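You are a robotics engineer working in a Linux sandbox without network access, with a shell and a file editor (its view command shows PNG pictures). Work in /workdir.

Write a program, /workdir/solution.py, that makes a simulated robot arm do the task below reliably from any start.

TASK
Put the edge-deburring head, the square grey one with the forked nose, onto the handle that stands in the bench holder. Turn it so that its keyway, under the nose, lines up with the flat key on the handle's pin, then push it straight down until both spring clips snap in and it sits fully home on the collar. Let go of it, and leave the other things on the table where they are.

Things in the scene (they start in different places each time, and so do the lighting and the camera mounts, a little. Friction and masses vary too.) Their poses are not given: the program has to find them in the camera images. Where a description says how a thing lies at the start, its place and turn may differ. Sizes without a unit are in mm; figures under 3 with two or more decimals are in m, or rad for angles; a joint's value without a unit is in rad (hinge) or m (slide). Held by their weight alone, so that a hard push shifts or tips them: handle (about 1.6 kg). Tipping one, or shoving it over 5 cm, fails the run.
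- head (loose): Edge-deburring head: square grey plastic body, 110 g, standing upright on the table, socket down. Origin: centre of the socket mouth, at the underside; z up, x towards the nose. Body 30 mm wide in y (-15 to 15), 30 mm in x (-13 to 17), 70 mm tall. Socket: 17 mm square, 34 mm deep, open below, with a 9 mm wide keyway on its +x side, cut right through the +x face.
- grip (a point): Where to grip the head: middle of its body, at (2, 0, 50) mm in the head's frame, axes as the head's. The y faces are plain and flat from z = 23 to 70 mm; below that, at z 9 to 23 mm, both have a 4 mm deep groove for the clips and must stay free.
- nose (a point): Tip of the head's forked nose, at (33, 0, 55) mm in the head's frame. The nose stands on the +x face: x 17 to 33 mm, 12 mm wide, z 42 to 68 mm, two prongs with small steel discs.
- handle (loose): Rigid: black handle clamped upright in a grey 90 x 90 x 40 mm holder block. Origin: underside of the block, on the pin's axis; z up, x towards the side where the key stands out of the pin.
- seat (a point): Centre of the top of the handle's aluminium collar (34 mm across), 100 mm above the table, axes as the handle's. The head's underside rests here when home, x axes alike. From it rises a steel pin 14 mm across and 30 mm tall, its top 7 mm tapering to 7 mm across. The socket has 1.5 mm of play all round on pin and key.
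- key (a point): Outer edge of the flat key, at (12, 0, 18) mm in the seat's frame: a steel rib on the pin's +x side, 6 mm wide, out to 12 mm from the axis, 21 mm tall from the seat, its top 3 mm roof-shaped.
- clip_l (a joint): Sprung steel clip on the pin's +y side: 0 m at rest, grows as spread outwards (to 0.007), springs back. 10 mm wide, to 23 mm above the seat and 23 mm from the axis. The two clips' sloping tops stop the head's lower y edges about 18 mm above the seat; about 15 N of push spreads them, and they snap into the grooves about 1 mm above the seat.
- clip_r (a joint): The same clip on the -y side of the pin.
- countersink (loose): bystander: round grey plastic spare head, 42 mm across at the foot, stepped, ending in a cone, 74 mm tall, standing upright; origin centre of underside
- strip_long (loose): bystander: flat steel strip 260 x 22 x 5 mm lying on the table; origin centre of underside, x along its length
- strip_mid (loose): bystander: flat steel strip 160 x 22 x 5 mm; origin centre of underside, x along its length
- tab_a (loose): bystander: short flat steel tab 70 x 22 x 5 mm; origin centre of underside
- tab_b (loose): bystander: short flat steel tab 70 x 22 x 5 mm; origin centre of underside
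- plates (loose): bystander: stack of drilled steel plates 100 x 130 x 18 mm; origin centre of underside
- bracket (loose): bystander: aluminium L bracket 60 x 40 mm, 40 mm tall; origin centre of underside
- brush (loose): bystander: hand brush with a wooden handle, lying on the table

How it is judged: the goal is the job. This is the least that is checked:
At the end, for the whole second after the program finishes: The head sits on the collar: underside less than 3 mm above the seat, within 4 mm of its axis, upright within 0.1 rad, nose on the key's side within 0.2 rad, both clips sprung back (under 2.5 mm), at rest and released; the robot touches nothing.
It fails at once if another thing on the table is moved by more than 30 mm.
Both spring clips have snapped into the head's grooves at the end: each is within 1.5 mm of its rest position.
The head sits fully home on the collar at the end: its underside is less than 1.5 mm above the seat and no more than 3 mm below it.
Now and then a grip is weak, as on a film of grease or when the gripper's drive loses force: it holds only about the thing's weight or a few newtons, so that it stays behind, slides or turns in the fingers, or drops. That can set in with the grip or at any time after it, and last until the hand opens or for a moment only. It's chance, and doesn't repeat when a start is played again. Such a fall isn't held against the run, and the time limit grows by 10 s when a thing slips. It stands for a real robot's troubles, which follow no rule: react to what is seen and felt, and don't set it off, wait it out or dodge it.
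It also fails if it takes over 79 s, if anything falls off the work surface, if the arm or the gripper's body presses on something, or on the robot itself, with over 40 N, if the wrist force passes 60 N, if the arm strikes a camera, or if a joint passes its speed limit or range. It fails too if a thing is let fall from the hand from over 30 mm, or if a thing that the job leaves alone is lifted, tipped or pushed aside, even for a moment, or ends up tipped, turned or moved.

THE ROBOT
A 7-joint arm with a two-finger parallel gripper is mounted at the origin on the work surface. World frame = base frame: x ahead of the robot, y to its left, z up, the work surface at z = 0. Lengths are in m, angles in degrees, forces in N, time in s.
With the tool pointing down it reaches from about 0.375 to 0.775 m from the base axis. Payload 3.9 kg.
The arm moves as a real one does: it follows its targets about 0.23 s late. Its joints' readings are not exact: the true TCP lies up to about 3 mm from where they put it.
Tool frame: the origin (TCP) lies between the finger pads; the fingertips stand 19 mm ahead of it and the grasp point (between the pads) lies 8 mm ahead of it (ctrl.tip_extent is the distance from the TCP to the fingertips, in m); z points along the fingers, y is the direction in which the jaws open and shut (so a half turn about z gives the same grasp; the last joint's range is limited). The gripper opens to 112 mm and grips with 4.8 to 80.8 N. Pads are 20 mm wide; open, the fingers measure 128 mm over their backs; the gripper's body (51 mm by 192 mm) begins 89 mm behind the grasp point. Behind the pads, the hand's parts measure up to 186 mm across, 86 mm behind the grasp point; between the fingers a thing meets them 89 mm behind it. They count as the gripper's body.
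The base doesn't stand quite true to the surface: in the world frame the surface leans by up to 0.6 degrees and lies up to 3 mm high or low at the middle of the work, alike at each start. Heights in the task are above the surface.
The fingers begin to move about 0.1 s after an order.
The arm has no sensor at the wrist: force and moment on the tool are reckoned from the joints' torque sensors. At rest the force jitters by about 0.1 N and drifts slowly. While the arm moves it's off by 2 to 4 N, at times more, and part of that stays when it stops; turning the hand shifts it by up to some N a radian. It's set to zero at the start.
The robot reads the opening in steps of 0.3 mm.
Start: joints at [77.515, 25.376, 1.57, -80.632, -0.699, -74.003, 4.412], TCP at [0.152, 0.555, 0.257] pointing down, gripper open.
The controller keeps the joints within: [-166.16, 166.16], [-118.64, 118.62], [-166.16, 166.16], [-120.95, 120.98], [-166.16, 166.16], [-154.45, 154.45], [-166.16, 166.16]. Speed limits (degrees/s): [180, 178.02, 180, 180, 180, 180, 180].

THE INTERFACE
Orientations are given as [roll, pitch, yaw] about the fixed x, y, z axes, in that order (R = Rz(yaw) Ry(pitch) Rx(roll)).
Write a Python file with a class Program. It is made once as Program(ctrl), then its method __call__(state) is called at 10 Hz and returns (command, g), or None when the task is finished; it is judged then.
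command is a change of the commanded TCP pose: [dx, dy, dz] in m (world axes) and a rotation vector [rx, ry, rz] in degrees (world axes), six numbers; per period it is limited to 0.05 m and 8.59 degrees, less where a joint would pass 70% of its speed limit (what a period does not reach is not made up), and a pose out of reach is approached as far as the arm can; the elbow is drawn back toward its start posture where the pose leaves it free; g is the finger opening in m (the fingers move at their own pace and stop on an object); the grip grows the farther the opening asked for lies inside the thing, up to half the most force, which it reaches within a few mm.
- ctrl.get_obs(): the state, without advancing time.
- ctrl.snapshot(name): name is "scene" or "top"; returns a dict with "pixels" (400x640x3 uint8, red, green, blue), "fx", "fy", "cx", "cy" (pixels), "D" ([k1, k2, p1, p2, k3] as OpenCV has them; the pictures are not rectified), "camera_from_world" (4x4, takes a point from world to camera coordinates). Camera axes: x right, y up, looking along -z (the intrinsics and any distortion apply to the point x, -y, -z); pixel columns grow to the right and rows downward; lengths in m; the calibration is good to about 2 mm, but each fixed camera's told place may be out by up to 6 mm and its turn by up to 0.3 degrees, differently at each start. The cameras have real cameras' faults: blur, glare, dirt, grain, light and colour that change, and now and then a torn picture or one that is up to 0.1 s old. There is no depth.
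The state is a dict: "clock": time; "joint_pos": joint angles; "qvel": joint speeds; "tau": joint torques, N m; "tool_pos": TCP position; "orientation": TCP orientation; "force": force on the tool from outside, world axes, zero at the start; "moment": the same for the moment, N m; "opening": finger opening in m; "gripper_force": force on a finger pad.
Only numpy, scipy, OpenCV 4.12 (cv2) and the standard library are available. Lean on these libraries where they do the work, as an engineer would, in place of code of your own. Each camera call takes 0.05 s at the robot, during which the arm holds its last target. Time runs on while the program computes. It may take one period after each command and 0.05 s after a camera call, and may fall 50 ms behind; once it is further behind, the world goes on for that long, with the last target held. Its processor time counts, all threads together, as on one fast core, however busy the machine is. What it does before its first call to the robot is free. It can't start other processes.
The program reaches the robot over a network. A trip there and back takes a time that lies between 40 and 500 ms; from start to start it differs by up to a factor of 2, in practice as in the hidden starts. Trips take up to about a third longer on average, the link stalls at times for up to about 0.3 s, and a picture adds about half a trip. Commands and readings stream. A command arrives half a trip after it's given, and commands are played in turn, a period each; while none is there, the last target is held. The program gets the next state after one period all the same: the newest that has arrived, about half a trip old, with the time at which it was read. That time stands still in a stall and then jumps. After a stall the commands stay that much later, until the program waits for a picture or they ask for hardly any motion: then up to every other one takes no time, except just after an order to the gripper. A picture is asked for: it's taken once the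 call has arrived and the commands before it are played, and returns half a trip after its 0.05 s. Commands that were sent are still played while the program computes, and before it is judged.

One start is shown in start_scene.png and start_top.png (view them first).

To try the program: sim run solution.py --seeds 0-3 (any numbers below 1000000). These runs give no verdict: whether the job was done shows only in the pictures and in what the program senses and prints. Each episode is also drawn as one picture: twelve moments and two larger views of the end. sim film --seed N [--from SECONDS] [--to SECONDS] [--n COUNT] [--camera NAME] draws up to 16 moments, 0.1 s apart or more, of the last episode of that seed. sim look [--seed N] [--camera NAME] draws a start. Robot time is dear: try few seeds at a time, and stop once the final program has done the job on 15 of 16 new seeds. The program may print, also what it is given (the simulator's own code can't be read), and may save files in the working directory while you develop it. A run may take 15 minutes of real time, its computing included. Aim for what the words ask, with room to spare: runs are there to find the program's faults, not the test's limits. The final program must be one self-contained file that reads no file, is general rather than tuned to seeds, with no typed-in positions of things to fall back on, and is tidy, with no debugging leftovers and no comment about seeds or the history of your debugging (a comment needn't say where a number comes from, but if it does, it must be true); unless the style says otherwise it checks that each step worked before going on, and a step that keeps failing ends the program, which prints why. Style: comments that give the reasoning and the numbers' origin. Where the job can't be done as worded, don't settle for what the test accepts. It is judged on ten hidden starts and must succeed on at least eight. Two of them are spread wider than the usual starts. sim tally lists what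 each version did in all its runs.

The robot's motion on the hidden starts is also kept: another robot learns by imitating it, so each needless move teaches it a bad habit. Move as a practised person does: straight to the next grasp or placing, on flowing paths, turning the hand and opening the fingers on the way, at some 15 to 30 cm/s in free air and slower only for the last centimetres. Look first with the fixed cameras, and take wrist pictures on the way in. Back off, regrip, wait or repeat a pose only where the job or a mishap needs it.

View /workdir/start_scene.png

View /workdir/start_top.png

```bash
cd /workdir; ls -la; sim --help; sim run --help; sim look --help; sim film --help; nproc; python3 -c "import cv2,scipy,numpy;print(cv2.__version__,scipy.__version__,numpy.__version__)"; pip list 2>/dev/null
```

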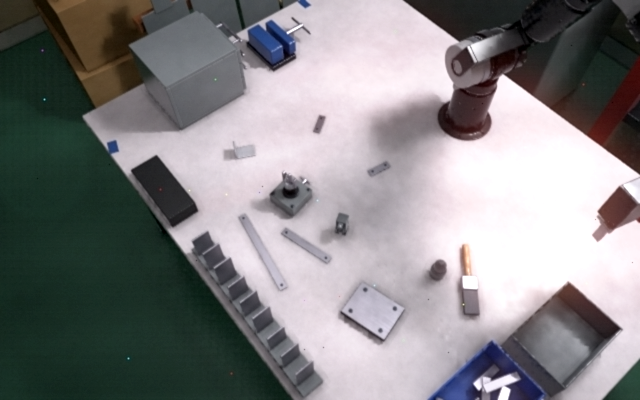

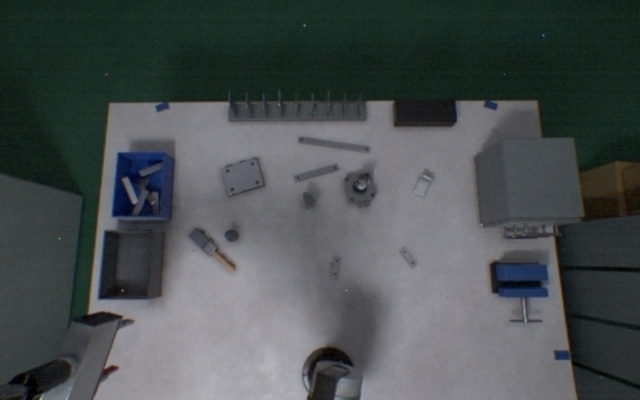

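```text
total 592
drwxr-xr-x  3 agent agent   4096 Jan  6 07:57 .
drwxr-xr-x 23 root  root    4096 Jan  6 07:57 ..
drwxr-xr-x  2 agent agent   4096 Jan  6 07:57 pics
-rw-r--r--  1 agent agent 307967 Jan  1  1970 start_scene.png
-rw-r--r--  1 agent agent 280507 Jan  1  1970 start_top.png
usage: sim [-h] {run,look,film,tally} ...

positional arguments:
  {run,look,film,tally}

options:
  -h, --help            show this help message and exit
usage: sim run [-h] [--seeds SEEDS] [--film] program

positional arguments:
  program

options:
  -h, --help     show this help message and exit
  --seeds SEEDS
  --film
usage: sim look [-h] [--seed SEED] [--camera CAMERA]

options:
  -h, --help       show this help message and exit
  --seed SEED
  --camera CAMERA
usage: sim film [-h] [--seed SEED] [--from START] [--to STOP] [--n N]
                [--camera CAMERA]

options:
  -h, --help       show this help message and exit
  --seed SEED
  --from START
  --to STOP
  --n N
  --camera CAMERA
4
4.12.0 1.16.1 2.3.5
```

```bash
cd /workdir; mkdir -p data; cat > grab.py <<'E'
import numpy as np, pickle, time, os
class Program:
    def __init__(s, ctrl):
        s.c=ctrl
    def __call__(s, st):
        print(st, s.c.tip_extent, [a for a in dir(s.c) if not a.startswith('_')])
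        d={}
        for n in ('scene','top'):
            d[n]=[]
            for i in range(4):
                d[n].append(s.c.snapshot(n)); print(s.c.get_obs()['clock'])
            print({k:v for k,v in d[n][0].items() if k!='pixels'})
        pickle.dump(d,open('data/g_%d.pkl'%(time.time()*1000),'wb'))
        return None
E
time sim run grab.py --seeds 0; ls data pics; sim look --seed 0 --camera scene; sim look --seed 0 --camera wrist
```

```text
seed 0: ran (6.75 s, 0.06 s of it while the program computed)
  peaks (forces smoothed over 0.04 s; joint_speed as a share of its limit): {'wrist_N': 0.03, 'joint_speed': 0.0}
  printed:
    {'clock': 0.0, 'joint_pos': array([ 77.51537727,  25.4118899 ,   1.57580487, -80.67379236,
            -0.69314855, -74.00423972,   4.41263567]), 'qvel': array([-0.15067874, -0.06422382, -0.13250394,  0.03203848,  0.05766154,
            0.1458831 ,  0.0274279 ]), 'tau': array([-2.22017819e-01, -3.27960946e+01, -1.55470626e+00,  1.29963902e+01,
           -7.41536699e-01, -9.77373086e-03,  2.91144160e-02]), 'tool_pos': array([0.15143897, 0.55434427, 0.25683268]), 'orientation': array([-1.79996111e+02,  8.09121827e-02,  7.47181092e+01]), 'force': array([0., 0., 0.]), 'moment': array([-0.00190531, -0.00123242, -0.00286588]), 'gripper_force': 0.0, 'opening': 0.11205999999999999} 0.019 ['PlanningError', 'get_obs', 'snapshot', 'tip_extent']
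    0.45
    1.1333
    1.8083
    2.4667
    {'fx': 535.51, 'fy': 535.51, 'cx': 319.5, 'cy': 199.5, 'D': array([0., 0., 0., 0., 0.]), 'camera_from_world': array([[-0.79169541,  0.6108179 ,  0.01094881,  0.43093158],
           [-0.52358623, -0.68764838,  0.50298824,  0.26820103],
           [ 0.31476315,  0.39248084,  0.8642239 , -1.74150309],
           [ 0.        ,  0.        ,  0.        ,  1.        ]])}
    3.1583
    3.825
    4.4917
    5.1833
    {'fx': 354.90000000000003, 'fy': 354.90000000000003, 'cx': 319.5, 'cy': 199.5, 'D': array([-0.05,  0.06,  0.  ,  0.  ,  0.  ]), 'camera_from_world': array([[-2.57263103e-02, -9.99668943e-01, -4.01445351e-04,
             2.12952376e-02],
           [ 9.79379504e-01, -2.52846577e-02,  2.00440698e-01,
            -5.89000127e-01],
           [-2.00384492e-01,  4.76343226e-03,  9.79705754e-01,
            -1.11917472e+00],
           [ 0.00000000e+00,  0.00000000e+00,  0.00000000e+00,
             1.00000000e+00]])}
1 run
data:
g_1799222368577.pkl

pics:
picture: /workdir/pics/look_1.png

real	0m8.533s
user	0m0.031s
sys	0m0.009s
refused: cameras: scene, top
```

```bash
cd /workdir; sed -i 's/print(st, .*/pass/; s/; print(s.c.get_obs.*/; t=s.c.get_obs()["clock"]/; s/print({k.*/print(t)/; s/range(4)/range(3)/' grab.py; sim run grab.py --seeds 1-11 | grep -v peaks; ls data pics
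cat > crop.py <<'E'
import pickle,glob,cv2,numpy as np
fs=sorted(glob.glob('data/g_*.pkl'))
for n in ('scene','top'):
    ims=[pickle.load(open(f,'rb'))[n][0]['pixels'][:,:,::-1] for f in fs[:12]]
    cv2.imwrite(f'pics/all_{n}.png',np.vstack([np.hstack(ims[i:i+3]) for i in range(0,12,3)]))
E
python3 crop.py
```

View /workdir/pics/all_scene.png

View /workdir/pics/all_top.png

```text
seed 1: ran (4.25 s)
  printed:
    1.3167
    2.8
seed 2: ran (3.86 s)
  printed:
    1.15
    2.4333
seed 3: ran (4.9 s)
  printed:
    1.625
    3.4167
seed 4: ran (4.36 s)
  printed:
    1.3917
    2.9083
seed 5: ran (4.56 s)
  printed:
    1.4583
    3.0833
seed 6: ran (4.1 s)
  printed:
    1.2583
    2.65
seed 7: ran (4.15 s)
  printed:
    1.2833
    2.7167
seed 8: ran (5.95 s)
  printed:
    2.0167
    4.425
seed 9: ran (4.82 s)
  printed:
    1.575
    3.3417
seed 10: ran (5.09 s)
  printed:
    1.7083
    3.5917
seed 11: ran (4.75 s)
  printed:
    1.5417
    3.275
11 run
data:
g_1799222368577.pkl
g_1799222386238.pkl
g_1799222386348.pkl
g_1799222386790.pkl
g_1799222387507.pkl
g_1799222392060.pkl
g_1799222392135.pkl
g_1799222393620.pkl
g_1799222395386.pkl
g_1799222397637.pkl
g_1799222398206.pkl
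g_1799222399853.pkl

pics:
look_1.png
```

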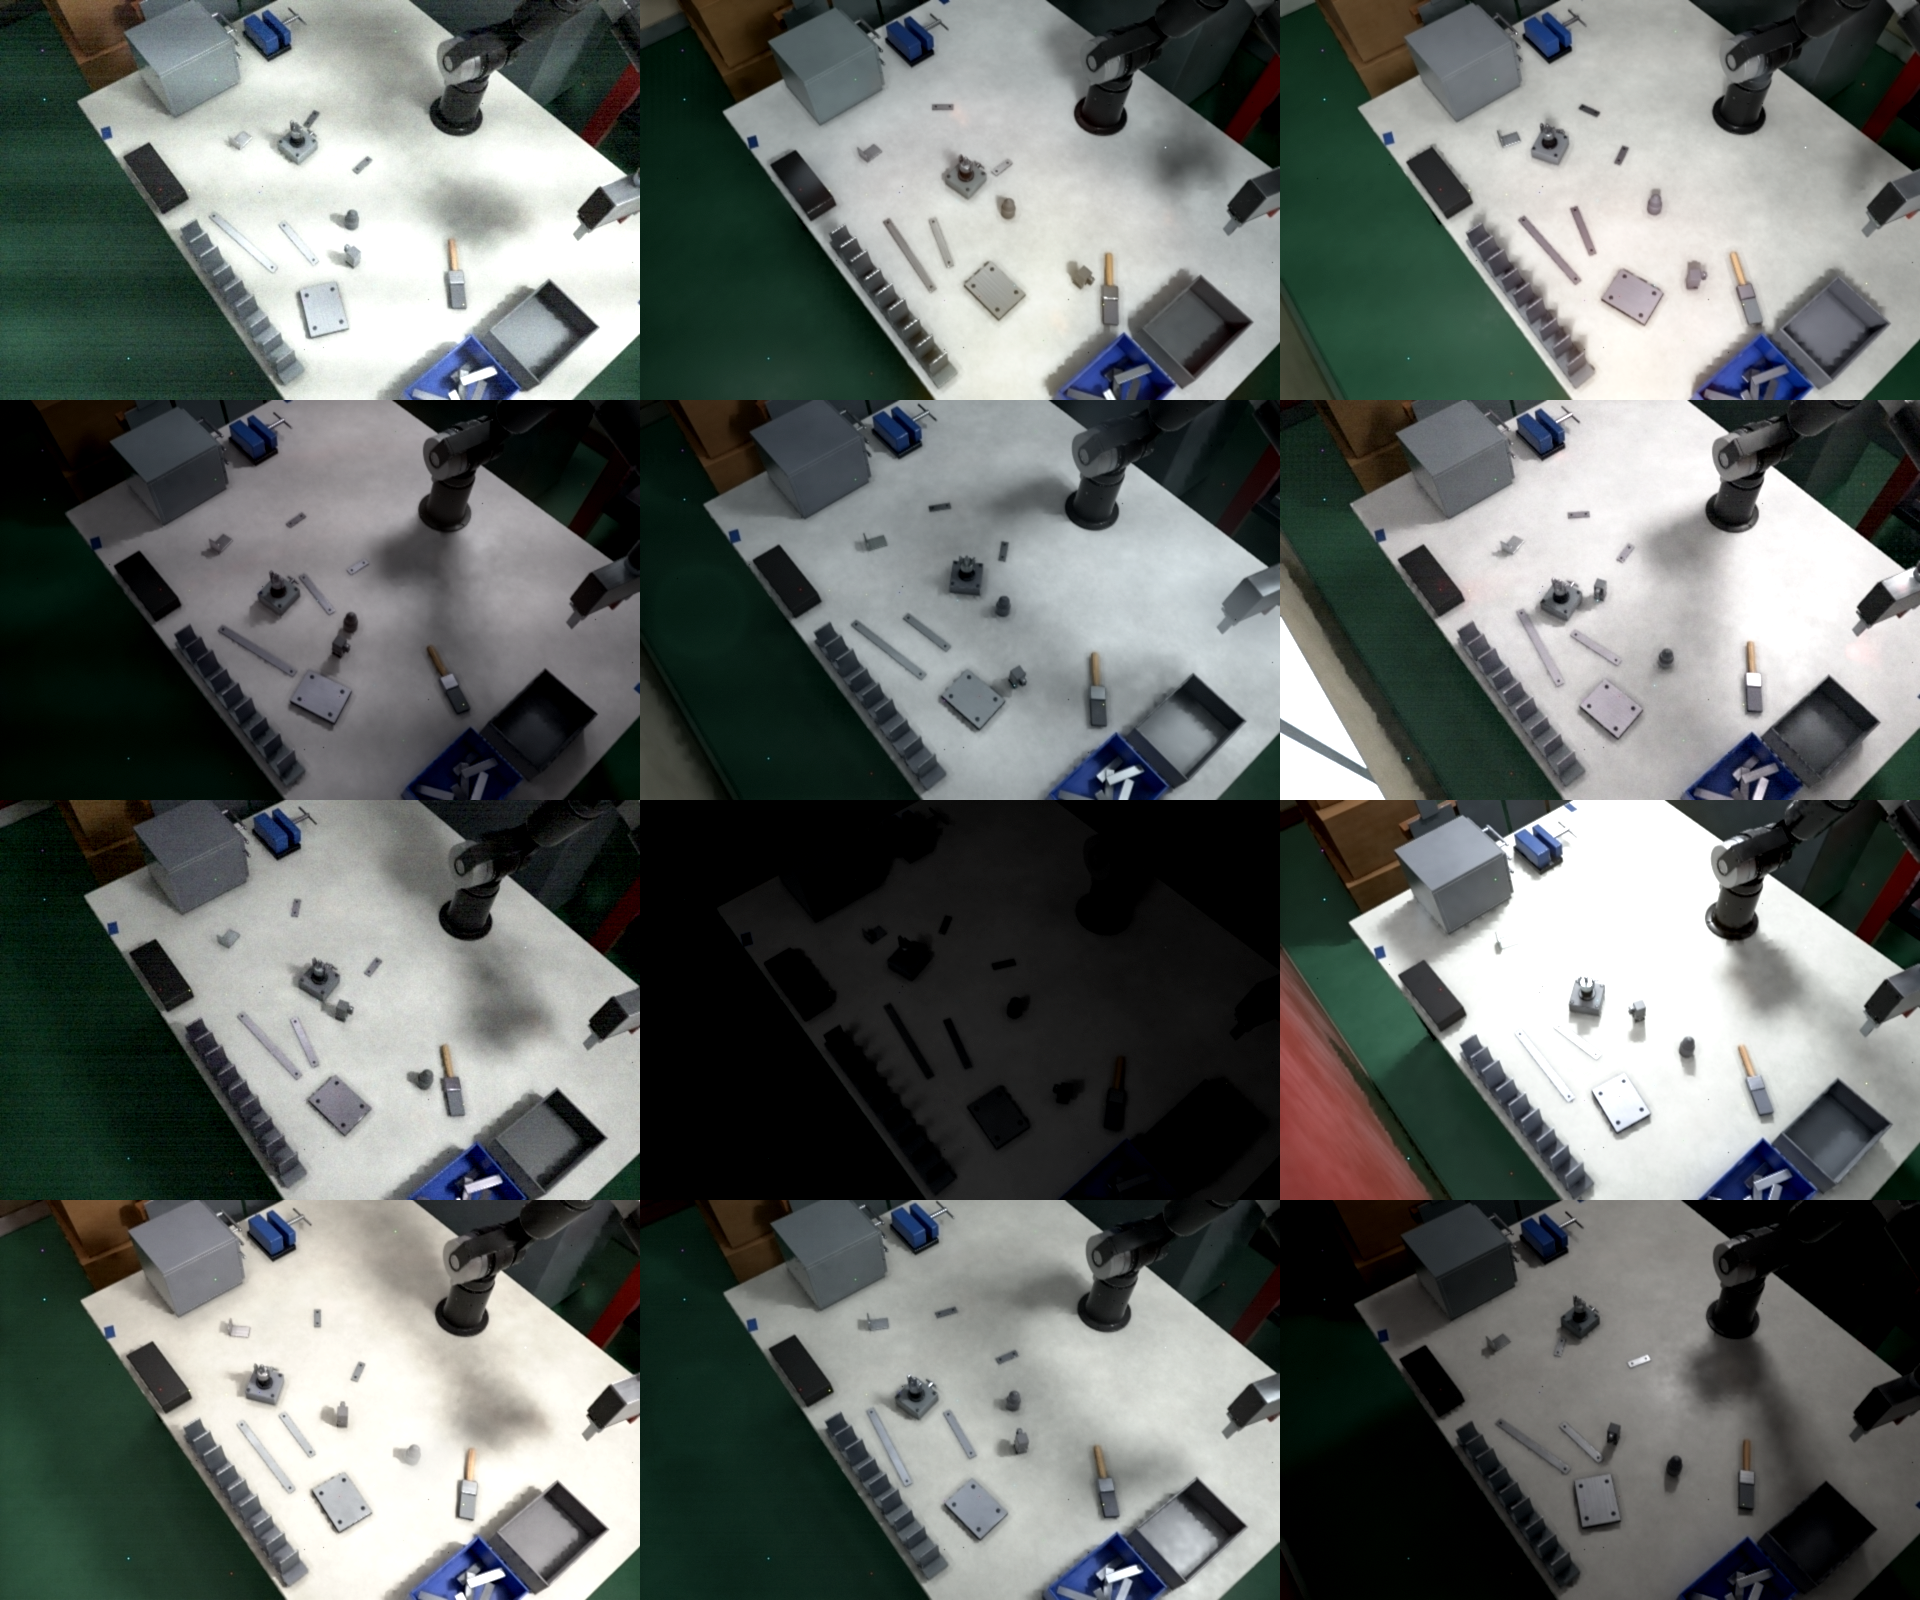

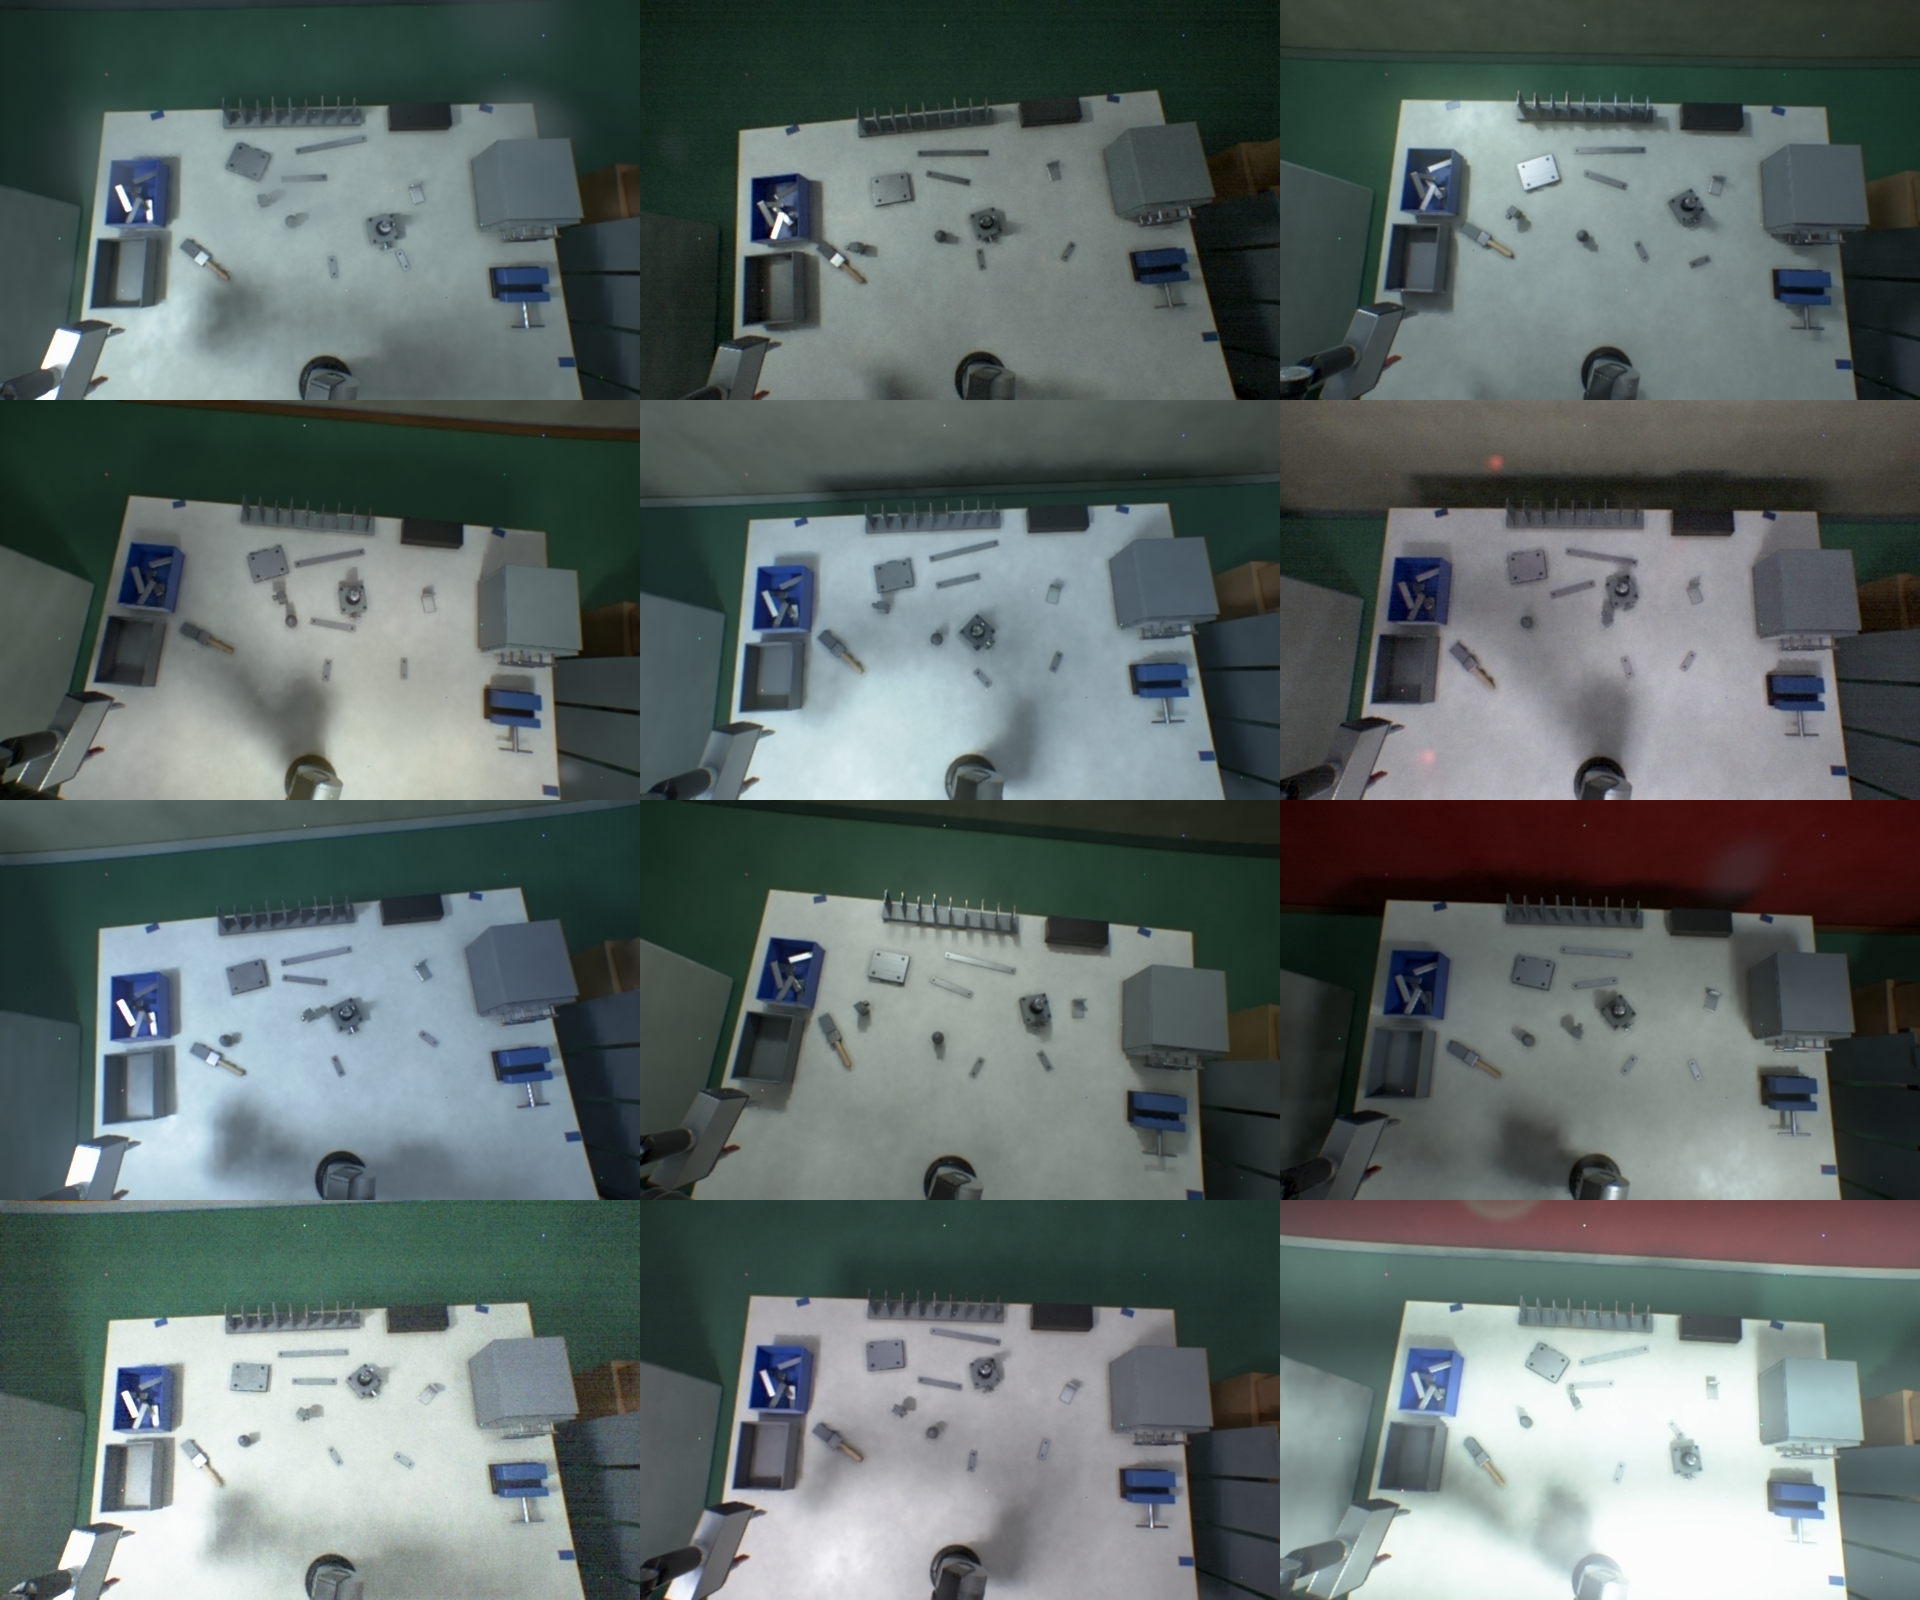

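```bash
cd /workdir; cat > util.py <<'E'
import pickle,glob,cv2,numpy as np
def load(): return [pickle.load(open(f,'rb')) for f in sorted(glob.glob('data/g_*.pkl'))]
def proj(s,P):
    P=np.atleast_2d(P);T=s['camera_from_world'];c=(P@T[:3,:3].T+T[:3,3])*[1,-1,-1]
    K=np.array([[s['fx'],0,s['cx']],[0,s['fy'],s['cy']],[0,0,1]])
    return cv2.projectPoints(c,np.zeros(3),np.zeros(3),K,s['D'])[0][:,0]
def back(s,uv,z):
    K=np.array([[s['fx'],0,s['cx']],[0,s['fy'],s['cy']],[0,0,1]])
    n=cv2.undistortPoints(np.array([[uv]],float),K,s['D'])[0,0]
    T=np.linalg.inv(s['camera_from_world']);d=T[:3,:3]@[n[0],-n[1],-1];o=T[:3,3]
    return o+d*(z-o[2])/d[2]
def crop(im,uv,r,k):
    c=cv2.getRectSubPix(im.astype(np.float32),(2*r,2*r),(float(round(uv[0]))+.5,float(round(uv[1]))+.5))
    c=c/np.percentile(c,95)*235
    return np.clip(cv2.resize(c,None,fx=k,fy=k,interpolation=cv2.INTER_CUBIC),0,255).astype(np.uint8)[:,:,::-1]
hold=[(383,229),(347,225),(408,207),(353,199),(338,232),(342,190),(347,215),(396,211),(337,211),(365,180),(346,172),(406,260)]
head=[(264,200),(216,247),(234,212),(279,197),(241,207),(327,217),(310,215),(222,207),(294,228),(304,213),(260,210),(296,201)]
E
cat > crop.py <<'E'
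from util import *
D=load()
for nm,L,z,r,k in(('hold',hold,.05,32,5),('head',head,.04,20,8)):
    t=[]
    for d,uv in zip(D,L):
        P=back(d['top'][0],uv,z);print(nm,P.round(3))
        t.append(np.hstack([crop(np.mean([s['pixels'] for s in d[n]],0),proj(d[n][0],P)[0],r,k) for n in('scene','top')]))
    cv2.imwrite(f'pics/{nm}.png',np.vstack([np.hstack(t[i:i+3]) for i in range(0,12,3)]))
for d in D: print([np.linalg.inv(d[n][0]['camera_from_world'])[:3,3].round(3) for n in d],[[round(s['pixels'].mean(),1) for s in d[n]] for n in d],d['top'][0]['fx'],d['scene'][0]['fx'])
E
python3 crop.py
```

View /workdir/pics/hold.png

View /workdir/pics/head.png

```text
hold [ 0.487 -0.201  0.05 ]
hold [ 0.498 -0.076  0.05 ]
hold [ 0.551 -0.269  0.05 ]
hold [ 0.603 -0.088  0.05 ]
hold [ 0.474 -0.036  0.05 ]
hold [ 0.628 -0.071  0.05 ]
hold [ 0.519 -0.077  0.05 ]
hold [ 0.576 -0.229  0.05 ]
hold [ 0.552 -0.061  0.05 ]
hold [ 0.662 -0.148  0.05 ]
hold [ 0.667 -0.087  0.05 ]
hold [ 0.398 -0.272  0.05 ]
head [0.596 0.194 0.04 ]
head [0.471 0.372 0.04 ]
head [0.522 0.325 0.04 ]
head [0.589 0.166 0.04 ]
head [0.575 0.292 0.04 ]
head [ 0.536 -0.021  0.04 ]
head [0.534 0.047 0.04 ]
head [0.527 0.357 0.04 ]
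head [0.492 0.082 0.04 ]
head [0.557 0.069 0.04 ]
head [0.528 0.205 0.04 ]
head [0.577 0.11  0.04 ]
[array([1.03 , 0.605, 1.365]), array([0.353, 0.012, 1.215])] [[np.float64(141.2), np.float64(142.5), np.float64(145.0), np.float64(141.7)], [np.float64(96.9), np.float64(94.7), np.float64(94.7), np.float64(94.7)]] 354.90000000000003 535.51
[array([1.049, 0.611, 1.351]), array([0.347, 0.039, 1.241])] [[np.float64(109.1), np.float64(108.8), np.float64(109.1)], [np.float64(72.9), np.float64(75.5), np.float64(74.0)]] 354.90000000000003 535.51
[array([1.048, 0.595, 1.352]), array([0.36 , 0.023, 1.242])] [[np.float64(125.6), np.float64(116.5), np.float64(125.8)], [np.float64(90.3), np.float64(90.3), np.float64(90.2)]] 354.90000000000003 535.51
[array([1.046, 0.62 , 1.352]), array([0.337, 0.009, 1.239])] [[np.float64(65.2), np.float64(64.6), np.float64(63.2)], [np.float64(92.8), np.float64(94.1), np.float64(91.3)]] 354.90000000000003 535.51
[array([1.032, 0.583, 1.327]), array([0.336, 0.022, 1.236])] [[np.float64(98.0), np.float64(87.7), np.float64(87.8)], [np.float64(109.8), np.float64(110.9), np.float64(110.9)]] 354.90000000000003 535.51
[array([1.031, 0.599, 1.358]), array([0.373, 0.008, 1.229])] [[np.float64(140.0), np.float64(139.8), np.float64(137.6)], [np.float64(99.6), np.float64(98.2), np.float64(99.9)]] 354.90000000000003 535.51
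[array([1.036, 0.592, 1.351]), array([0.346, 0.034, 1.227])] [[np.float64(101.8), np.float64(97.3), np.float64(109.5)], [np.float64(108.5), np.float64(108.8), np.float64(110.4)]] 354.90000000000003 535.51
[array([1.024, 0.587, 1.326]), array([0.332, 0.013, 1.22 ])] [[np.float64(10.4), np.float64(10.6), np.float64(13.7)], [np.float64(87.4), np.float64(88.4), np.float64(87.2)]] 354.90000000000003 535.51
[array([1.063, 0.604, 1.326]), array([0.368, 0.031, 1.231])] [[np.float64(142.2), np.float64(138.7), np.float64(125.8)], [np.float64(68.3), np.float64(68.0), np.float64(67.8)]] 354.90000000000003 535.51
[array([1.037, 0.612, 1.338]), array([0.346, 0.022, 1.24 ])] [[np.float64(139.0), np.float64(151.3), np.float64(151.6)], [np.float64(136.8), np.float64(136.8), np.float64(136.9)]] 354.90000000000003 535.51
[array([1.033, 0.61 , 1.35 ]), array([0.373, 0.013, 1.246])] [[np.float64(104.8), np.float64(103.3), np.float64(102.2)], [np.float64(105.1), np.float64(104.6), np.float64(104.6)]] 354.90000000000003 535.51
[array([1.024, 0.621, 1.35 ]), array([0.343, 0.014, 1.246])] [[np.float64(54.9), np.float64(54.9), np.float64(54.9)], [np.float64(159.6), np.float64(158.8), np.float64(158.5)]] 354.90000000000003 535.51
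```

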